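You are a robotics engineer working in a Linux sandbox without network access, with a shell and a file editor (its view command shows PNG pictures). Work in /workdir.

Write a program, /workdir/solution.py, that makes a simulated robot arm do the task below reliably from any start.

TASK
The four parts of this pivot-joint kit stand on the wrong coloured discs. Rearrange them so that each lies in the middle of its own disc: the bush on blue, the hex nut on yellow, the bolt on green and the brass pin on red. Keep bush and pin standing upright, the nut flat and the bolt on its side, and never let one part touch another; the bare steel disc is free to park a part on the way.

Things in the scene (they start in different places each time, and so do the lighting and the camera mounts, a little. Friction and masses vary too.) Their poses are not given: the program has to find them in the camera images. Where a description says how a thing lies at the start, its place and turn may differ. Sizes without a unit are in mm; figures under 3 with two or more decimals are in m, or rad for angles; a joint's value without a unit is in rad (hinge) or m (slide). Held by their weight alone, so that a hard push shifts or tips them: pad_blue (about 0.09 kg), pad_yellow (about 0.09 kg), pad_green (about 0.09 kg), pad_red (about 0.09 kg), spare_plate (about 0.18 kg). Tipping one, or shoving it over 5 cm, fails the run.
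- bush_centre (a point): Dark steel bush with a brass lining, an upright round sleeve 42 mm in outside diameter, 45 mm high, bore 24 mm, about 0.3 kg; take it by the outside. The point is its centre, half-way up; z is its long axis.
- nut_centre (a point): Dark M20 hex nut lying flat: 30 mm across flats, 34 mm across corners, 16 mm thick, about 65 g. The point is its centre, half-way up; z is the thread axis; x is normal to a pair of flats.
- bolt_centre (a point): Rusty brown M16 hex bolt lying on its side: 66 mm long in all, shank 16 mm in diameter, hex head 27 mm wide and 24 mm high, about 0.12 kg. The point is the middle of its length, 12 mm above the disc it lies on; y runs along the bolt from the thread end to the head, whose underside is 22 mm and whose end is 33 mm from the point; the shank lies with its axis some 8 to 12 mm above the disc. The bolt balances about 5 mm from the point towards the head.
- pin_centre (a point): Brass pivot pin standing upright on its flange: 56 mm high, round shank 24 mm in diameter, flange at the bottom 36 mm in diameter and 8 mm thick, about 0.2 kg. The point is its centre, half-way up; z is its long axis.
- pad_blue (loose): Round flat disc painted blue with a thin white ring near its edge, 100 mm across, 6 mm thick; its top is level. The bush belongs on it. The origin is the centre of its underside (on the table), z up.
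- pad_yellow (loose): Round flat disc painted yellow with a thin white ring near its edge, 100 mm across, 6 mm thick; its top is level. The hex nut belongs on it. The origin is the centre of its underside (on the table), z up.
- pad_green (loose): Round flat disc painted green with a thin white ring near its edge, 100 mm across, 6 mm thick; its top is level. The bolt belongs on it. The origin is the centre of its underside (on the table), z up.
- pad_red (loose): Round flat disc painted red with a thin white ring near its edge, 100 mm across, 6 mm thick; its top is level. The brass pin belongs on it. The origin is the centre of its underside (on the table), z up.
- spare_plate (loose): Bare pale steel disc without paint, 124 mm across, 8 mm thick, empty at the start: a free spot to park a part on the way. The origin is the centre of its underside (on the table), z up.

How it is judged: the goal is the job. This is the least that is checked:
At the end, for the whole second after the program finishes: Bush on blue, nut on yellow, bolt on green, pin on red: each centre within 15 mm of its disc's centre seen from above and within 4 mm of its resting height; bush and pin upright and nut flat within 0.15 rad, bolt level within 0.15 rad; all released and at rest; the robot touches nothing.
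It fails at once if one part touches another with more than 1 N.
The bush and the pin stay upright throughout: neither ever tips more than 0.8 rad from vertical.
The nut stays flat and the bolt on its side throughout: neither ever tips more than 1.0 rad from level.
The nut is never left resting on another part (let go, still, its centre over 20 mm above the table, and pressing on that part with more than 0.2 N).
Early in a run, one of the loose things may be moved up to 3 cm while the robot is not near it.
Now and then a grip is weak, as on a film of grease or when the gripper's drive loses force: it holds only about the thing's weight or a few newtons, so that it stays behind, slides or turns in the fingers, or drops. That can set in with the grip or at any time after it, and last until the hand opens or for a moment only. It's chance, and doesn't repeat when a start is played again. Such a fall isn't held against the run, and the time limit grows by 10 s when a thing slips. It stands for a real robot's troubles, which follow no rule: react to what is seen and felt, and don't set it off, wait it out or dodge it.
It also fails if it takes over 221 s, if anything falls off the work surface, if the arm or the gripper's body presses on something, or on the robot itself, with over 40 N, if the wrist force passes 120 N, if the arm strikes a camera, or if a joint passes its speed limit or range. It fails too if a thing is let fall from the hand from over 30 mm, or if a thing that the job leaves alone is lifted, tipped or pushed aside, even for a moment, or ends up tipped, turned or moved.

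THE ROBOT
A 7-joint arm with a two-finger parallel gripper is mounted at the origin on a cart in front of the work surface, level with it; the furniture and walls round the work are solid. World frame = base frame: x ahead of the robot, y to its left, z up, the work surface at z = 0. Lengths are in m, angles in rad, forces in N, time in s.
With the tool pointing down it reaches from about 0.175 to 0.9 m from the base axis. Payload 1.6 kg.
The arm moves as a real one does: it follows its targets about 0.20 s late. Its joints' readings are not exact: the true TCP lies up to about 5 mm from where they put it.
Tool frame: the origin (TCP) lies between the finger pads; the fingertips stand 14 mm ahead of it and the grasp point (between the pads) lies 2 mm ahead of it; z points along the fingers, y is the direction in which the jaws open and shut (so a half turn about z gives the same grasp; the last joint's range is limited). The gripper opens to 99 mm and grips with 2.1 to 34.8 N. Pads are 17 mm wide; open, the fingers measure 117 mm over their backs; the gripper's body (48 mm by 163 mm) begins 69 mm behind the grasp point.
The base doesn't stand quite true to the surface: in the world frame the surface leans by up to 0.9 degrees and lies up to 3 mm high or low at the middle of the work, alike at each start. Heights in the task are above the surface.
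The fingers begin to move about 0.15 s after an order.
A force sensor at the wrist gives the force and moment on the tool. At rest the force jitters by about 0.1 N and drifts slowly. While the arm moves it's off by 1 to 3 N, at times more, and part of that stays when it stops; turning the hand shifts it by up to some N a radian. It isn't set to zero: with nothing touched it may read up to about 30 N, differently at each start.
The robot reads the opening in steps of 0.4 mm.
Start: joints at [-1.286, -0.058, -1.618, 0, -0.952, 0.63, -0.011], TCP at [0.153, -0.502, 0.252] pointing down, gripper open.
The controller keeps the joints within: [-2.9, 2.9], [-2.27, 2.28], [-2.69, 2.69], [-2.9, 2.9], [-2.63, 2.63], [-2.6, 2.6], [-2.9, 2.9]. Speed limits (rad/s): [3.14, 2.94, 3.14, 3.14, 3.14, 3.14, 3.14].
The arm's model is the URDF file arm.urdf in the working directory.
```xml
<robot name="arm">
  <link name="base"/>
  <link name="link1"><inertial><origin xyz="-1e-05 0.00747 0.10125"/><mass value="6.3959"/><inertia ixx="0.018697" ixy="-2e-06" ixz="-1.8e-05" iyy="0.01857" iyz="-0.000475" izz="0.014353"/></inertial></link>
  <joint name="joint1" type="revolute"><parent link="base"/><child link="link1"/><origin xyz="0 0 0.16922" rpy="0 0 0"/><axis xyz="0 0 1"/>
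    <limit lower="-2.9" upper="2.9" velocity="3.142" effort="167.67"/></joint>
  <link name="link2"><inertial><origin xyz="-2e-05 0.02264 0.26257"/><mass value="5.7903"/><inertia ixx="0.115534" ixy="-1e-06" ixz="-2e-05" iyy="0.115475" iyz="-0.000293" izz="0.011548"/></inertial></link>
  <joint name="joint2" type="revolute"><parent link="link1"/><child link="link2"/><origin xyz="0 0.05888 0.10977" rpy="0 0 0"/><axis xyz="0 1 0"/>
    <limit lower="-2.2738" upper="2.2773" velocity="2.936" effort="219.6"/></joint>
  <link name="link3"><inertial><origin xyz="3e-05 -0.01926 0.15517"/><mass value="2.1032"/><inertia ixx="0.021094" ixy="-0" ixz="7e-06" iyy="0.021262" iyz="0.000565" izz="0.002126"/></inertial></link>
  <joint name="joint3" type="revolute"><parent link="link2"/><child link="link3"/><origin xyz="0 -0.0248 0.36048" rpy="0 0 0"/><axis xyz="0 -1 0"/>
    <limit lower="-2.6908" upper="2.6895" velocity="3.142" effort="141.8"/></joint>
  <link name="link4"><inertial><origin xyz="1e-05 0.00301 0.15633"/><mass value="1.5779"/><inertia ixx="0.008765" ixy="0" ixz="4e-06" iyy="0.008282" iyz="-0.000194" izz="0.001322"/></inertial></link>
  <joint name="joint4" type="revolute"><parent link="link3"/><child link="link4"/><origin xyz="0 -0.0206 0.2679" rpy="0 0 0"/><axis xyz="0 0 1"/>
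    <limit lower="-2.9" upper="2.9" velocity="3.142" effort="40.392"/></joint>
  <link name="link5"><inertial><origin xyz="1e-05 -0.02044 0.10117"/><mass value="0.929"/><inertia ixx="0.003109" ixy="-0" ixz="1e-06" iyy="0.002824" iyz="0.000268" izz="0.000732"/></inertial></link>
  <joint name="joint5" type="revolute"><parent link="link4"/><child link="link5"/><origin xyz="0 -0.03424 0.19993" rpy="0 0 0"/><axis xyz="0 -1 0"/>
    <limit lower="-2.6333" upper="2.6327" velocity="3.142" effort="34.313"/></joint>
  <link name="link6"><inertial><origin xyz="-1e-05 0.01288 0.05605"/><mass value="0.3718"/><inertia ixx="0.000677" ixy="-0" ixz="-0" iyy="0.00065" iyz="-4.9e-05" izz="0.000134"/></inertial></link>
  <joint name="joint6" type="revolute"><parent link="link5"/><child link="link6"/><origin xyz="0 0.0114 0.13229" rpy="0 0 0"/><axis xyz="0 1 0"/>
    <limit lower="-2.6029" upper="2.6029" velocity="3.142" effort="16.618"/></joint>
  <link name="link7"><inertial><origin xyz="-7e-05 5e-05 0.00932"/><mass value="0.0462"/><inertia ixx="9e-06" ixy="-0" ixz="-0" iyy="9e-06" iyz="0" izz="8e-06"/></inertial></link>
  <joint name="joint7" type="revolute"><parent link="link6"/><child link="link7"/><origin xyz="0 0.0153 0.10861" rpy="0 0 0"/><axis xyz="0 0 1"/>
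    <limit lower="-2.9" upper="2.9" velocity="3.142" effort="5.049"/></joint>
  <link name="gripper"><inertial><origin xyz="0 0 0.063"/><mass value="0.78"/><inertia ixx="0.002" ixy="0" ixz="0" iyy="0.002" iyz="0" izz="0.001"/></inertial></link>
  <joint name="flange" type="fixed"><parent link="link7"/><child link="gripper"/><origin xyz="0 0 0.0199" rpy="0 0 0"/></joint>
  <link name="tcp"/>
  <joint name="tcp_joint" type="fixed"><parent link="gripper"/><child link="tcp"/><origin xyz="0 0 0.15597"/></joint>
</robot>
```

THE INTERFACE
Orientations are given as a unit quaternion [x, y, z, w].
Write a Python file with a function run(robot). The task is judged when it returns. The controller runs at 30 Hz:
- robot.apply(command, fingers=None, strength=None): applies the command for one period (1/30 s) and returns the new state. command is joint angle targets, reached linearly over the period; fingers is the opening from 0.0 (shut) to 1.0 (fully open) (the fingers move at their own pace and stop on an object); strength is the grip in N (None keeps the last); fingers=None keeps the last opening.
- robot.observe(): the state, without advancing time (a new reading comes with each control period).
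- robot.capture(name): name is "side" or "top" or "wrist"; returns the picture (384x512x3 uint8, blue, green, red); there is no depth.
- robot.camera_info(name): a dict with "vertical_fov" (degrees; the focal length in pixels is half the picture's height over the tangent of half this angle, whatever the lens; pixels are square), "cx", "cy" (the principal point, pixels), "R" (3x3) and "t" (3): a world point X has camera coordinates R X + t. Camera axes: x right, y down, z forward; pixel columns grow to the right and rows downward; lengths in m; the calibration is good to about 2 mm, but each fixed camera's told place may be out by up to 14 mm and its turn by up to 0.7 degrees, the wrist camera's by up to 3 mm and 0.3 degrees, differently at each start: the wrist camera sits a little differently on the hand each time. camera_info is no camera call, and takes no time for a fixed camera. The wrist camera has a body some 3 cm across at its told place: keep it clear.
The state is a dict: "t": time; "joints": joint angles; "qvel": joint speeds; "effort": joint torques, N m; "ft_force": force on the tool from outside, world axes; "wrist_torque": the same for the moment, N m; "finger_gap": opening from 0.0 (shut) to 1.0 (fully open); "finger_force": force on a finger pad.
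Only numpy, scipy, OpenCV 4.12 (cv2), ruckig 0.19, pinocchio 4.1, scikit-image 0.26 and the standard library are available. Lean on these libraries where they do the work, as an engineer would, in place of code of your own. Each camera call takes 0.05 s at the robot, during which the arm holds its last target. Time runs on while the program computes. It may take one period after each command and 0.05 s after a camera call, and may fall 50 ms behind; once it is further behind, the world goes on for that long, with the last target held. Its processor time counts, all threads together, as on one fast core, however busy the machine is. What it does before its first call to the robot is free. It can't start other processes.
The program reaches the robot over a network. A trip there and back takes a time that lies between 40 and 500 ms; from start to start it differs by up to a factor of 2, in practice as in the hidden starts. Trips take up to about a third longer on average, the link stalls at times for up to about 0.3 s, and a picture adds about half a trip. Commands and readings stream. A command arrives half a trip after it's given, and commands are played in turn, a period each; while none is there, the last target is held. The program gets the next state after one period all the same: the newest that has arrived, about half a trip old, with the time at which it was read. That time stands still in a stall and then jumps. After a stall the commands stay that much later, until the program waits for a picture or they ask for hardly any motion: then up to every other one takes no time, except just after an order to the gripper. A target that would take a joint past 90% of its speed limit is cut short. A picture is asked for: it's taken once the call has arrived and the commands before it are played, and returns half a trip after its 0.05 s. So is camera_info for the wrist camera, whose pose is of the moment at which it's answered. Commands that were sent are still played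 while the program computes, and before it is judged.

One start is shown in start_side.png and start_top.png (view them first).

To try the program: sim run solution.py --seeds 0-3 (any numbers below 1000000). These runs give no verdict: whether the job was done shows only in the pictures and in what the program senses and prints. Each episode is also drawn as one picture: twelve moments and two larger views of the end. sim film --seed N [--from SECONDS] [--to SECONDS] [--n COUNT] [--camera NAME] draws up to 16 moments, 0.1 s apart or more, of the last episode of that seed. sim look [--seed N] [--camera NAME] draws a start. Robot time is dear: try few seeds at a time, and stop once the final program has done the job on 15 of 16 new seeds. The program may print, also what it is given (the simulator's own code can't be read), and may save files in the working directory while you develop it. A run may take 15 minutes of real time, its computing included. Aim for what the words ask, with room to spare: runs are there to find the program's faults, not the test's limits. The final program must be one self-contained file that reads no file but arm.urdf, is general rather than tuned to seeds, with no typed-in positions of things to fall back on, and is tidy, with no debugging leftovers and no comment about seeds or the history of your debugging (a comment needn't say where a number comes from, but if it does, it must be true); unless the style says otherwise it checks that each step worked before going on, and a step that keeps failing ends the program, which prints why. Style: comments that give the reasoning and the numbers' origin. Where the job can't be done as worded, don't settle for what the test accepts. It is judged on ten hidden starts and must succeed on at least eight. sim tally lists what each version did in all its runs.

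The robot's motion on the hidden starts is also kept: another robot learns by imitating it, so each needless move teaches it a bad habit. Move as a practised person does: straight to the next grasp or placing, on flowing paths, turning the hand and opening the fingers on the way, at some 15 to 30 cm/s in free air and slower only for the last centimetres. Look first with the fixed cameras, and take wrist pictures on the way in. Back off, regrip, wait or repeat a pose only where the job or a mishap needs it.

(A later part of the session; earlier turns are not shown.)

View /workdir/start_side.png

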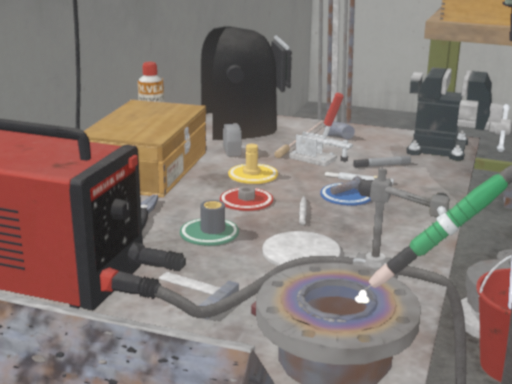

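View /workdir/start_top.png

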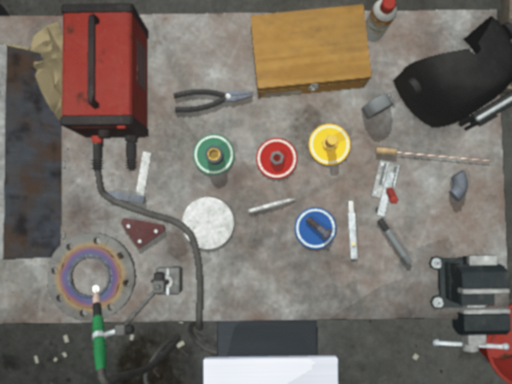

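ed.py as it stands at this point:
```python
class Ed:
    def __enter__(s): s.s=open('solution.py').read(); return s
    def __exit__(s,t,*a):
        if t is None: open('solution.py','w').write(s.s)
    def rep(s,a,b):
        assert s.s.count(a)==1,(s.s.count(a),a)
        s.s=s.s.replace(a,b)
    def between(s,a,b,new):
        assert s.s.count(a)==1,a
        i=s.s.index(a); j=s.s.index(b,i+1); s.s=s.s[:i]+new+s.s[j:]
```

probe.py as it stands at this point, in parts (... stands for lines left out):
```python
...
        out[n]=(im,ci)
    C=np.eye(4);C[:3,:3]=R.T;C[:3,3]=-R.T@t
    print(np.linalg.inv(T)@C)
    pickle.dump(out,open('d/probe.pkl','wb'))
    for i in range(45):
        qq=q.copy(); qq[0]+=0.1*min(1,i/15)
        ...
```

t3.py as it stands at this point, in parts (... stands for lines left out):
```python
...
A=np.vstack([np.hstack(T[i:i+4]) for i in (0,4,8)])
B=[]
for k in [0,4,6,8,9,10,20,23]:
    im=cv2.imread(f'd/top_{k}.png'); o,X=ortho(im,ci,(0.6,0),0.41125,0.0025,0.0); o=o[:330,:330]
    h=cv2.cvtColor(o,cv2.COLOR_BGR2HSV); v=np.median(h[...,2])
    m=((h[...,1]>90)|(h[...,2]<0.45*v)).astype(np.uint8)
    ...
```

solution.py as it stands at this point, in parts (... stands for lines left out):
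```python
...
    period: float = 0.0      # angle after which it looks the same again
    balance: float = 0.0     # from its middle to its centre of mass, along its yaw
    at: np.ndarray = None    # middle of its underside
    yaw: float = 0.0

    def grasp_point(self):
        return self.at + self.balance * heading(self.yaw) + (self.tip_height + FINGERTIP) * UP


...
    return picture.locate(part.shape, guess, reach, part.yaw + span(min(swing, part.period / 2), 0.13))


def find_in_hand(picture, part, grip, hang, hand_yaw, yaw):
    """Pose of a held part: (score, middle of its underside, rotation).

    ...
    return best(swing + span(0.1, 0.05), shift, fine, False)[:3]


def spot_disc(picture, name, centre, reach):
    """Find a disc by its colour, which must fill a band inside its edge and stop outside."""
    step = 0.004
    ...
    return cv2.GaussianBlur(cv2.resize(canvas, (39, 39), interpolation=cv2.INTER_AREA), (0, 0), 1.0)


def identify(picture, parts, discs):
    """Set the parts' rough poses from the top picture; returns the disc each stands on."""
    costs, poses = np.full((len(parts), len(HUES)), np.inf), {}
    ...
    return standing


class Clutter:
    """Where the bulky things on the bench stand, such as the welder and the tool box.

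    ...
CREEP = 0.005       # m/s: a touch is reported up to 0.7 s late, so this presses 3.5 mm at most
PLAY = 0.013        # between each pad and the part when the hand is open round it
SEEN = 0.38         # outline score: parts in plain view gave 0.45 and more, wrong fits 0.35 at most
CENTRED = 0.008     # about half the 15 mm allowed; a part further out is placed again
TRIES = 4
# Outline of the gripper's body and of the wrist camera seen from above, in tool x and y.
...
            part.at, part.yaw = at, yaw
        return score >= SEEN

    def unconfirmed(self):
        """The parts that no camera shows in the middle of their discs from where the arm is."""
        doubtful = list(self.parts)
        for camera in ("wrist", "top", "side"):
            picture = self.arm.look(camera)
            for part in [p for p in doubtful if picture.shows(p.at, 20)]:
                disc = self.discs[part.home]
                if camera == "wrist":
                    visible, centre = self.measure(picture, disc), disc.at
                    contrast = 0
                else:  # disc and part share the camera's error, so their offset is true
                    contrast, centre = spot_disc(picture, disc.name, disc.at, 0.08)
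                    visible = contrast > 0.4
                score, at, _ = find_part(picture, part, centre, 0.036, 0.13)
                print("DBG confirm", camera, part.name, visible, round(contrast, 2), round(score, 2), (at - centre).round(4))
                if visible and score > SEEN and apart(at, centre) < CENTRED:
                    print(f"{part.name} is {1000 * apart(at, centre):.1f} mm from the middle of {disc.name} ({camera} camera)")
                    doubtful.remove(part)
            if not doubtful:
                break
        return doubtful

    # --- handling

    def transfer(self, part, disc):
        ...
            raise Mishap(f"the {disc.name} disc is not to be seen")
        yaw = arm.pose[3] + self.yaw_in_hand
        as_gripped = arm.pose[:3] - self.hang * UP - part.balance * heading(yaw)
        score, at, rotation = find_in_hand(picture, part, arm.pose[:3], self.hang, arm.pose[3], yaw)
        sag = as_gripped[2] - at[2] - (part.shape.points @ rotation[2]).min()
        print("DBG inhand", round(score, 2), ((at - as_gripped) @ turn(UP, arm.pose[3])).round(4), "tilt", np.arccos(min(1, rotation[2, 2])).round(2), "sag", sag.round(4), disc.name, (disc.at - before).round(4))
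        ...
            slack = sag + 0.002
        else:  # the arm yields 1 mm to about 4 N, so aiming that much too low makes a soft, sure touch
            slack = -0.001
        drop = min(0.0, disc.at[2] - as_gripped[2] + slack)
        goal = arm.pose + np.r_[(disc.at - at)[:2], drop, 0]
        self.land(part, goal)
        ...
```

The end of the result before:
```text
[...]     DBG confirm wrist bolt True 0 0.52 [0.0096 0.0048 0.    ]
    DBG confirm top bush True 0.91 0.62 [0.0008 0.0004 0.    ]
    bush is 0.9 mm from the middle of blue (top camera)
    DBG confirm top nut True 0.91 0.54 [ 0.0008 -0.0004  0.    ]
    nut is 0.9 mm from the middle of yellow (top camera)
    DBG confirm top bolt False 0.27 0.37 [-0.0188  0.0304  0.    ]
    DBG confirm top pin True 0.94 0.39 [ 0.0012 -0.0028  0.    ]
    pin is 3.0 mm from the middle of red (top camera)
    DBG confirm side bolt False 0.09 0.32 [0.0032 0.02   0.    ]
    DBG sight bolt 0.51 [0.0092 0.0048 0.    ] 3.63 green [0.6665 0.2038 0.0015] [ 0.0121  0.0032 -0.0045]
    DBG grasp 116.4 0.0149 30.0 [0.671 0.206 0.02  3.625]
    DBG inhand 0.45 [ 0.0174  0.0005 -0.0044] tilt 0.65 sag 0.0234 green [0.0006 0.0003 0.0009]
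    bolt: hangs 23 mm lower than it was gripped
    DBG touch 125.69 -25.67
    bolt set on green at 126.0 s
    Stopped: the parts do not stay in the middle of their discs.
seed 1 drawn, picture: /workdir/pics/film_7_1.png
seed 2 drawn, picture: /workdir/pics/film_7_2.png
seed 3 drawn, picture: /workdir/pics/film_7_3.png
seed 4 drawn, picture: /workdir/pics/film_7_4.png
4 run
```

```bash
cd /workdir; cat > ds.py <<'E'
from solution import *
import pickle,time
np.set_printoptions(precision=4,suppress=True,linewidth=200)
def crop(pic,shape,at,R,h=60,k=2.5,txt=''):
    c=np.int32(pic.project(at+0.01*UP)); im=cv2.resize(cv2.getRectSubPix(pic.image,(2*h+1,2*h+1),(float(c[0]),float(c[1])))[:-1,:-1],None,fx=k,fy=k,interpolation=cv2.INTER_CUBIC)
    im=(255*(im/255)**0.7).astype(np.uint8)
    p,_=shape.outline((pic.eye-at)@R)
    for u in pic.project(p@R.T+at): cv2.circle(im,tuple(np.int32((u+0.5-(c-h))*k).tolist()),1,(255,0,255),-1)
    cv2.putText(im,txt,(2,14),0,0.45,(0,0,0),3); cv2.putText(im,txt,(2,14),0,0.45,(255,255,255),1); return im
def sheet(T,n,f='m.png'):
    T=T+[T[0]*0]*(-len(T)%n); cv2.imwrite(f,np.vstack([np.hstack(T[i:i+n]) for i in range(0,len(T),n)]))
def held(seeds):
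    """(seed,k,part,hover picture,in-hand picture,pose at grasp,pose in hand)"""
    for s in seeds:
        o=pickle.load(open(f'd/s{s}.pkl','rb')); L=o['log']; P=o['pics']
        for k,(i,im,ci) in enumerate(P):
            if i and L[i-1,5]==0 and L[P[k-1][0]-1,5]>0:
                part=min(kit(),key=lambda p:abs(p.width-L[i-1,12])); j=P[k-1][0]+np.argmax(L[P[k-1][0]:,5]==0)
                h=Picture(*P[k-1][1:]); g=L[j,1:5]
                sc,part.at,part.yaw=find_part(h,part,g[:3]-(part.tip_height+FINGERTIP)*UP,0.008)
                yield s,k,part,h,Picture(im,ci),g,L[i-1,1:5]
E
cat > t5.py <<'E'
from ds import *
T=[]
for s,k,part,h,pic,g,p in held(range(5)):
    if part.name in('bush','pin'): continue
    yaw=part.yaw-g[3]+p[3]; ex=p[:3]-(part.tip_height+FINGERTIP)*UP-part.balance*heading(yaw); H=turn(UP,p[3])
    sc,at,_=pic.match(part.shape,ex,lattice(span(.004,.0004),span(.004,.0004))@H.T,[turn(UP,yaw)])
    print(s,k,part.name,round(sc,2),(at-ex)@H); T.append(crop(pic,part.shape,at,turn(UP,yaw),75,2,f'{s} {k} {sc:.2f}'))
sheet(T[:20],5)
E
python t5.py
```

View /workdir/m.png

```text
0 2 nut 0.48 [-0.      0.0012  0.    ]
0 4 bolt 0.47 [0.0004 0.0016 0.    ]
0 6 nut 0.49 [0.0012 0.0012 0.    ]
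1 2 nut 0.51 [ 0.     -0.0016  0.    ]
1 8 bolt 0.47 [ 0.0016 -0.0016  0.    ]
1 10 nut 0.48 [-0.     -0.0012  0.    ]
2 2 nut 0.52 [0.     0.0008 0.    ]
2 8 bolt 0.36 [-0.0004  0.0004  0.    ]
2 10 nut 0.5 [0.0008 0.0012 0.    ]
3 2 bolt 0.43 [0.0004 0.0004 0.    ]
3 6 bolt 0.38 [0.0016 0.0004 0.    ]
3 8 nut 0.43 [-0.0008  0.0004  0.    ]
3 12 nut 0.39 [-0.0008  0.0004  0.    ]
4 2 nut 0.58 [0.0004 0.0004 0.    ]
4 6 nut 0.46 [0.     0.0004 0.    ]
4 8 bolt 0.35 [0. 0. 0.]
4 12 bolt 0.37 [0.0004 0.0008 0.    ]
4 17 bolt 0.37 [0.0004 0.0004 0.    ]
4 22 bolt 0.39 [-0.      0.0004  0.    ]
4 27 bolt 0.38 [0.0004 0.0004 0.    ]
4 32 bolt 0.36 [-0.      0.0004  0.    ]
```

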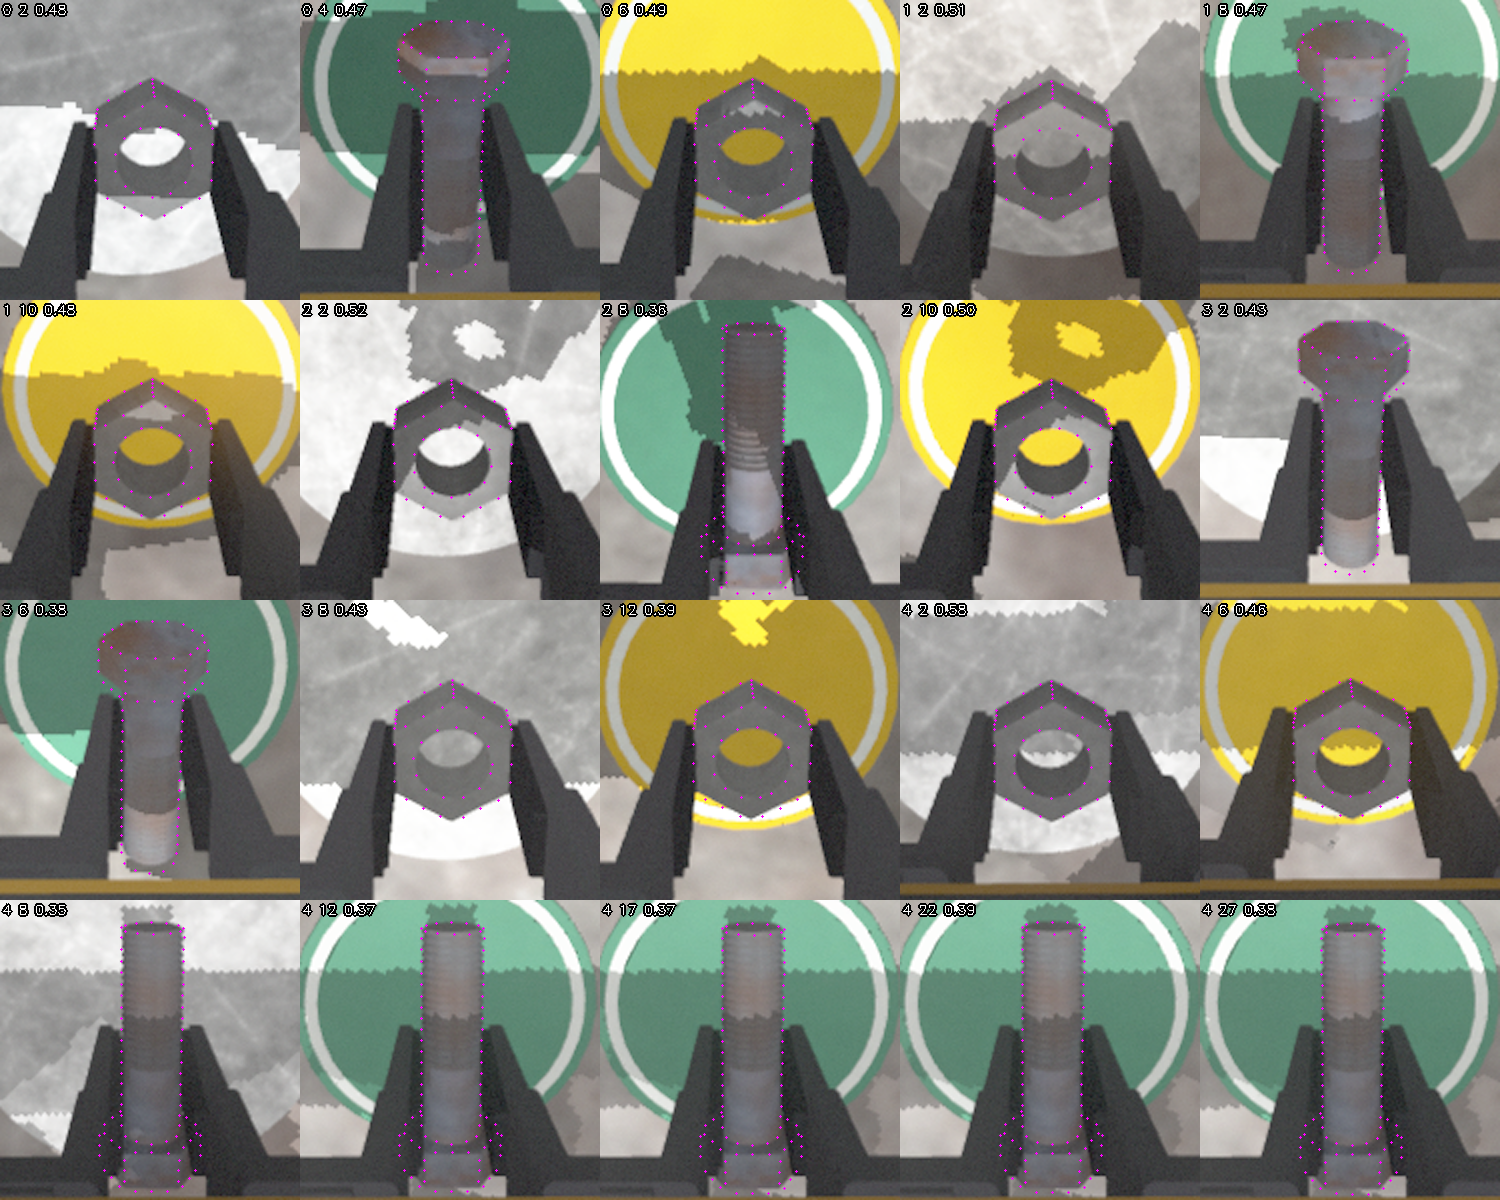

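```bash
cd /workdir; python - <<'E'
from ed import Ed
with Ed() as e:
    e.between('def find_in_hand(','def spot_disc(','''def find_in_hand(picture, part, as_gripped, hand_yaw, yaw):
    """Where a held part is: (score, middle of its underside, how far its lowest point has sunk).

    The pads leave it free to slide down and to swing about the line through them.  As the
    fingers hide some of it, such a pose is believed only if it fits clearly better.
    """
    hand = turn(UP, hand_yaw).T
    pivot = np.array([part.balance, 0, (part.tip_height + part.height) / 2])
    # The pads have centred it, which shows up the error of the camera's mount, up to 4 mm.
    score, at, _ = picture.match(part.shape, as_gripped, lattice(span(0.0025, 0.0005), span(0.0045, 0.0005)) @ hand,
                                 [turn(UP, yaw)])
    fits = [(score + 0.1, score, at, 0.0)]
    slides = lattice(span(0.002, 0.001), (0.0,), -np.arange(0, part.height - part.tip_height, 0.001)) @ hand
    for swing in span(0.7, 0.05):
        rotation = turn(hand[1], swing) @ turn(UP, yaw)
        score, moved, _ = picture.match(part.shape, at + (turn(UP, yaw) - rotation) @ pivot, slides, [rotation])
        fits.append((score, score, moved, at[2] - moved[2] - (part.shape.points @ rotation[2]).min()))
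    print("DBG margin", round(max(f[0] for f in fits[1:]) - fits[0][1], 2), end=" ")
    return max(fits, key=lambda fit: fit[0])[1:]


''')
    e.between('def identify(','class Clutter','''def likeness_from_above(picture, part, centre):
    """Best fit of a part's sketch on the disc at `centre`: (misfit, place, yaw).

    The misfit is 0 for a perfect match and 1 for one no better than the bare disc.
    """
    view, places = picture.plan_view(centre + part.height / 2 * UP, 0.068, 0.002)
    radius = np.linalg.norm((places - centre)[..., :2], axis=2)
    paint = np.median(view[(radius > 0.028) & (radius < 0.038)], 0).tolist()
    inside = np.linalg.norm(picture.project(places) - picture.project(centre), axis=2)
    view[inside > 0.039 * picture.focal / (picture.eye[2] - centre[2])] = paint  # over white ring and table
    view, fits = chroma(view), []
    bare = np.sum((view - view[0, 0]) ** 2) + 1e-6
    for yaw in np.arange(24) * np.pi / 12 if part.name == "bolt" else (0.0,):
        misfit = cv2.matchTemplate(view, chroma(sketch(part.name, paint, yaw)), cv2.TM_SQDIFF)
        place = places[19:-19, 19:-19].reshape(-1, 3)[misfit.argmin()]
        fits.append((misfit.min() / bare, np.r_[place[:2], centre[2]], yaw))
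    return min(fits, key=lambda fit: fit[0])


def identify(picture, parts, discs):
    """Set the parts' rough poses from the top picture; returns the disc each stands on."""
    fits = [[likeness_from_above(picture, part, discs[name].at) for name in HUES] for part in parts]
    standing = {}
    for i, j in zip(*linear_sum_assignment(np.log([[fit[0] for fit in row] for row in fits]))):
        part = parts[i]
        _, part.at, part.yaw = fits[i][j]
        part.yaw = find_part(picture, part, part.at, 0.004, 0.13 if part.name == "bolt" else np.pi)[2]
        standing[part] = list(HUES)[j]
    return standing


''')
    e.between('    def unconfirmed(','    # --- handling','''    def unconfirmed(self):
        """The parts that need another visit, judged by wrist and top camera without moving."""
        wrist, top, doubtful = self.arm.look(), self.arm.look("top"), []
        for part in self.parts:
            disc, offset = self.discs[part.home], None
            if wrist.shows(part.at, 40) and self.measure(wrist, disc):
                score, at, _ = find_part(wrist, part, disc.at, 0.036, 0.13)
                offset = apart(at, disc.at) if score > SEEN else None
            contrast, centre = spot_disc(top, disc.name, disc.at, 0.08)
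            in_view = contrast > 0.6  # a disc that nothing covers scores over 0.7
            if offset is None and in_view:  # disc and part share the camera's error
                misfit, at, _ = likeness_from_above(top, part, centre)
                print("DBG top", part.name, round(contrast, 2), round(misfit, 2))
                offset = apart(at, centre) if misfit < 0.6 else None
            if offset is not None and offset < CENTRED:
                print(f"{part.name} is seen {1000 * offset:.1f} mm from the middle of {disc.name}")
            elif offset is None and not in_view and part.set_cleanly and apart(part.at, self.arm.pose) > disc.radius:
                print(f"{part.name} is hidden by the arm, but was seen and felt to land on the middle of {disc.name}")
            else:
                doubtful.append(part)
        return doubtful

''')
    e.rep('''    yaw: float = 0.0

''','''    yaw: float = 0.0
    set_cleanly: bool = False  # it still sat as gripped when it was put down

''')
    e.between('        score, at, rotation = find_in_hand','        drop = min(','''        score, at, sag = find_in_hand(picture, part, as_gripped, arm.pose[3], yaw)
        print("DBG inhand", round(score, 2), ((at - as_gripped) @ turn(UP, arm.pose[3])).round(4), "sag", round(sag, 4), disc.name, (disc.at - before).round(4))
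        part.set_cleanly = score >= SEEN_IN_HAND and sag == 0
        if part.set_cleanly:  # the arm yields 1 mm to about 4 N: aiming that much low makes a soft, sure touch
            slack = -0.001
        elif score >= SEEN_IN_HAND:
            print(f"{part.name}: it hangs {1000 * sag:.0f} mm lower than it was gripped")
            slack = sag + 0.001
        else:
            print(f"{part.name}: its pose in the hand is unclear, feeling the way down")
            at, slack = as_gripped, 0.012
''')
    e.rep('''CENTRED = 0.008 ''','''SEEN_IN_HAND = 0.27  # the fingers hide some of the outline: held parts gave 0.35 and more
CENTRED = 0.008 ''')
E
cat > t6.py <<'E'
from ds import *
import solution as S
H=list(held(range(5)))
def ev(name,shape): return np.mean([h.locate(shape,part.at,0.002,part.yaw+span(0.13 if part.period else 0,0.13))[0] for s,k,part,h,pic,g,p in H if part.name==name and k<14]).round(3)
lie=lambda a:turn((0,1,0),np.pi/2-a)
def bolt(r=.008,R=.0137,a=.06,z=.0105,l0=-.033,l1=.022,l2=.033): return Shape([(12,r,l0,l1),(6,R,l1,l2)],(),lie(a),z)
for kw in [{},dict(r=.0077),dict(r=.0074),dict(R=.0133),dict(R=.0141),dict(a=0),dict(a=.09),dict(l0=-.032),dict(l1=.023),dict(l2=.032)]: print(kw,ev('bolt',bolt(**kw)))
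for R,b in [(.0172,.01),(.0169,.01),(.0175,.01),(.0172,.0095),(.0172,.009),(.0172,.0105)]: print(R,b,ev('nut',Shape([(6,R,0,.016)],[(b,.016)],turn(UP,np.pi/2))))
for b in [.014,.0145,.015]: print(b,ev('bush',Shape([(24,.021,0,.045)],[(b,.045)])))
for s,k,part,h,pic,g,p in H:
    yaw=part.yaw-g[3]+p[3]; ex=p[:3]-(part.tip_height+FINGERTIP)*UP-part.balance*heading(yaw); t=time.time()
    r=find_in_hand(pic,part,ex,p[3],yaw); t=time.time()-t; r2=find_in_hand(pic,part,ex+(0.006 if part.period else 0.015)*UP,p[3],yaw)
    print(s,k,part.name,round(r[0],2),r[2],'| pretend slid',round(r2[0],2),round(r2[2],4),(r2[1]-r[1])[:2],round(t,3))
ci=pickle.load(open('d/probe.pkl','rb'))['top'][1]
for k in range(32):
    pic=Picture(cv2.imread(f'd/top_{k}.png'),ci); parts=kit(); D={n:spot_disc(pic,n,np.array([.58,.03,0]),0.42) for n in [*HUES,'spare']}
    M=np.array([[likeness_from_above(pic,p,D[n][1])[0] for n in HUES] for p in parts])
    c=sorted((np.log(M[list(q),range(4)]).sum(),q) for q in itertools.permutations(range(4)))
    print(k,[parts[i].name for i in c[0][1]],M[list(c[0][1]),range(4)].round(2),'margin',round(c[1][0]-c[0][0],2),round(D['spare'][0],2),D['spare'][1][:2])
E
OMP_NUM_THREADS=1 python t6.py
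```

```text
{} 0.54
{'r': 0.0077} 0.545
{'r': 0.0074} 0.491
{'R': 0.0133} 0.545
{'R': 0.0141} 0.521
{'a': 0} 0.533
{'a': 0.09} 0.547
{'l0': -0.032} 0.546
{'l1': 0.023} 0.571
{'l2': 0.032} 0.588
0.0172 0.01 0.556
0.0169 0.01 0.527
0.0175 0.01 0.527
0.0172 0.0095 0.603
0.0172 0.009 0.584
0.0172 0.0105 0.486
0.014 0.692
0.0145 0.73
0.015 0.663
DBG margin 0.03 DBG margin 0.17 0 2 nut 0.45 0.0 | pretend slid 0.43 0.005 [ 0.0005 -0.0005] 0.011
DBG margin 0.05 DBG margin 0.17 0 4 bolt 0.46 0.0 | pretend slid 0.5 0.007 [-0.0005 -0.    ] 0.017
DBG margin 0.0 DBG margin 0.17 0 6 nut 0.48 0.0 | pretend slid 0.48 0.006 [0. 0.] 0.012
DBG margin 0.0 DBG margin 0.33 0 8 pin 0.59 0.0 | pretend slid 0.58 0.014 [0.0002 0.0004] 0.022
DBG margin -0.0 DBG margin 0.34 0 10 bush 0.62 0.0 | pretend slid 0.62 0.015 [0. 0.] 0.016
DBG margin 0.05 DBG margin 0.36 0 12 pin 0.57 0.0 | pretend slid 0.61 0.017 [ 0.0005 -0.0008] 0.022
DBG margin -0.0 DBG margin 0.13 1 2 nut 0.51 0.0 | pretend slid 0.35 0.005 [-0.0001 -0.0007] 0.012
DBG margin 0.01 DBG margin 0.4 1 4 pin 0.64 0.0 | pretend slid 0.65 0.017 [-0.0006  0.0008] 0.022
DBG margin 0.0 DBG margin 0.44 1 6 bush 0.67 0.0 | pretend slid 0.67 0.015 [0. 0.] 0.017
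DBG margin 0.01 DBG margin 0.12 1 8 bolt 0.45 0.0 | pretend slid 0.47 0.008 [-0.0005  0.0001] 0.017
DBG margin 0.03 DBG margin 0.1 1 10 nut 0.49 0.0 | pretend slid 0.3 0.0 [ 0.0025 -0.0001] 0.013
DBG margin 0.05 DBG margin 0.23 2 2 nut 0.5 0.0 | pretend slid 0.48 0.0082 [-0.0005  0.0009] 0.012
DBG margin -0.0 DBG margin 0.42 2 4 pin 0.69 0.0 | pretend slid 0.68 0.016 [-0.0002  0.0004] 0.023
DBG margin 0.07 DBG margin 0.37 2 6 bush 0.58 0.0 | pretend slid 0.66 0.017 [-0.0002  0.0004] 0.017
DBG margin 0.03 DBG margin 0.07 2 8 bolt 0.36 0.0 | pretend slid 0.23 0.0 [-0.     -0.0016] 0.02
DBG margin 0.04 DBG margin 0.09 2 10 nut 0.51 0.0 | pretend slid 0.31 0.0 [ 0.0013 -0.0016] 0.011
DBG margin 0.08 DBG margin 0.19 3 2 bolt 0.43 0.0 | pretend slid 0.48 0.008 [0. 0.] 0.017
DBG margin 0.0 DBG margin 0.31 3 4 bush 0.56 0.0 | pretend slid 0.56 0.016 [-0.      0.0005] 0.017
DBG margin 0.07 DBG margin 0.07 3 6 bolt 0.39 0.0 | pretend slid 0.28 0.0 [-0.0004 -0.002 ] 0.018
DBG margin 0.08 DBG margin 0.19 3 8 nut 0.41 0.0 | pretend slid 0.41 0.007 [ 0.0003 -0.0004] 0.011
DBG margin 0.0 DBG margin 0.27 3 10 pin 0.49 0.0 | pretend slid 0.5 0.016 [0.0004 0.0002] 0.022
DBG margin 0.1 DBG margin 0.12 3 12 nut 0.4 0.0 | pretend slid 0.36 0.0057 [-0.0007  0.    ] 0.012
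DBG margin 0.0 DBG margin 0.2 4 2 nut 0.57 0.0 | pretend slid 0.49 0.005 [ 0.0007 -0.0002] 0.014
DBG margin 0.0 DBG margin 0.32 4 4 pin 0.62 0.0 | pretend slid 0.62 0.017 [-0.0009  0.0006] 0.021
DBG margin 0.08 DBG margin 0.16 4 6 nut 0.46 0.0 | pretend slid 0.46 0.006 [0. 0.] 0.012
DBG margin 0.02 DBG margin 0.15 4 8 bolt 0.35 0.0 | pretend slid 0.38 0.021 [-0.0054 -0.0056] 0.019
DBG margin 0.07 DBG margin 0.42 4 10 bush 0.6 0.0 | pretend slid 0.67 0.017 [-0.0009 -0.0005] 0.017
DBG margin 0.05 DBG margin 0.22 4 12 bolt 0.37 0.0 | pretend slid 0.45 0.0192 [-0.008  -0.0042] 0.019
DBG margin 0.06 DBG margin 0.21 4 17 bolt 0.37 0.0 | pretend slid 0.46 0.0212 [-0.0093 -0.0049] 0.02
DBG margin 0.03 DBG margin 0.21 4 22 bolt 0.39 0.0 | pretend slid 0.45 0.0192 [-0.008  -0.0042] 0.019
DBG margin 0.04 DBG margin 0.22 4 27 bolt 0.38 0.0 | pretend slid 0.46 0.0212 [-0.0088 -0.0046] 0.019
DBG margin 0.06 DBG margin 0.21 4 32 bolt 0.36 0.0 | pretend slid 0.45 0.0192 [-0.008  -0.0042] 0.018
0 ['pin', 'bolt', 'nut', 'bush'] [0.07 0.21 0.18 0.12] margin 1.3 0.39 [ 0.6364 -0.1636]
1 ['pin', 'bolt', 'bush', 'nut'] [0.05 0.27 0.07 0.32] margin 1.52 0.31 [0.664  0.0652]
2 ['pin', 'bolt', 'bush', 'nut'] [0.07 0.25 0.11 0.31] margin 1.06 0.38 [ 0.4852 -0.13  ]
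3 ['bolt', 'pin', 'bush', 'nut'] [0.22 0.38 0.06 0.24] margin 1.54 0.43 [0.5356 0.1196]
4 ['bolt', 'pin', 'bush', 'nut'] [0.1  0.35 0.07 0.16] margin 2.1 0.36 [ 0.654  -0.1316]
5 ['pin', 'bolt', 'nut', 'bush'] [0.07 0.21 0.21 0.13] margin 1.26 0.3 [0.648  0.2328]
6 ['bolt', 'pin', 'bush', 'nut'] [0.19 0.35 0.09 0.18] margin 2.08 0.33 [ 0.536  -0.0492]
7 ['bolt', 'pin', 'bush', 'nut'] [0.2  0.31 0.09 0.19] margin 1.94 0.36 [0.4744 0.1292]
8 ['pin', 'bolt', 'nut', 'bush'] [0.06 0.18 0.18 0.09] margin 1.55 0.42 [0.4972 0.1192]
9 ['bolt', 'pin', 'nut', 'bush'] [0.21 0.3  0.36 0.13] margin 2.14 0.39 [ 0.6848 -0.1376]
10 ['bolt', 'pin', 'bush', 'nut'] [0.2  0.49 0.1  0.27] margin 1.29 0.37 [0.4624 0.0548]
11 ['bolt', 'pin', 'bush', 'nut'] [0.14 0.32 0.07 0.32] margin 1.35 0.38 [ 0.4468 -0.0288]
12 ['bolt', 'pin', 'bush', 'nut'] [0.15 0.48 0.12 0.19] margin 1.41 0.38 [ 0.6724 -0.098 ]
13 ['bolt', 'pin', 'nut', 'bush'] [0.16 0.25 0.11 0.14] margin 3.4 0.39 [ 0.5  -0.03]
14 ['bolt', 'pin', 'nut', 'bush'] [0.16 0.42 0.17 0.15] margin 2.15 0.44 [0.5044 0.094 ]
15 ['pin', 'bolt', 'nut', 'bush'] [0.04 0.19 0.15 0.08] margin 1.87 0.33 [0.4612 0.0628]
16 ['pin', 'bolt', 'nut', 'bush'] [0.04 0.18 0.22 0.15] margin 1.37 0.38 [0.4828 0.1032]
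17 ['pin', 'bolt', 'bush', 'nut'] [0.04 0.22 0.08 0.2 ] margin 1.66 0.3 [0.6484 0.024 ]
18 ['pin', 'bolt', 'bush', 'nut'] [0.06 0.27 0.09 0.27] margin 1.13 0.32 [0.6804 0.158 ]
19 ['bolt', 'pin', 'nut', 'bush'] [0.18 0.42 0.22 0.12] margin 2.86 0.37 [0.4572 0.0588]
20 ['pin', 'bolt', 'nut', 'bush'] [0.06 0.22 0.21 0.12] margin 1.24 0.33 [ 0.7108 -0.1132]
21 ['bolt', 'pin', 'nut', 'bush'] [0.17 0.46 0.21 0.1 ] margin 2.84 0.37 [ 0.6508 -0.1244]
22 ['bolt', 'pin', 'bush', 'nut'] [0.15 0.45 0.06 0.2 ] margin 1.53 0.42 [0.5272 0.0912]
23 ['pin', 'bolt', 'bush', 'nut'] [0.05 0.18 0.12 0.33] margin 1.23 0.36 [ 0.5008 -0.0076]
24 ['bolt', 'pin', 'nut', 'bush'] [0.11 0.4  0.13 0.07] margin 3.45 0.31 [0.7064 0.186 ]
25 ['bolt', 'pin', 'nut', 'bush'] [0.16 0.42 0.29 0.19] margin 2.34 0.37 [0.518  0.0668]
26 ['bolt', 'pin', 'bush', 'nut'] [0.24 0.36 0.07 0.3 ] margin 1.54 0.31 [ 0.6944 -0.0908]
27 ['pin', 'bolt', 'nut', 'bush'] [0.07 0.19 0.29 0.15] margin 1.18 0.39 [ 0.4756 -0.0012]
28 ['bolt', 'pin', 'nut', 'bush'] [0.18 0.3  0.15 0.16] margin 2.86 0.39 [ 0.6372 -0.1216]
29 ['bolt', 'pin', 'nut', 'bush'] [0.18 0.3  0.32 0.13] margin 2.48 0.32 [0.6684 0.0204]
30 ['pin', 'bolt', 'bush', 'nut'] [0.06 0.1  0.1  0.23] margin 1.09 0.36 [ 0.6632 -0.1388]
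31 ['pin', 'bolt', 'nut', 'bush'] [0.06 0.27 0.19 0.14] margin 1.28 0.35 [0.696  0.0424]
```

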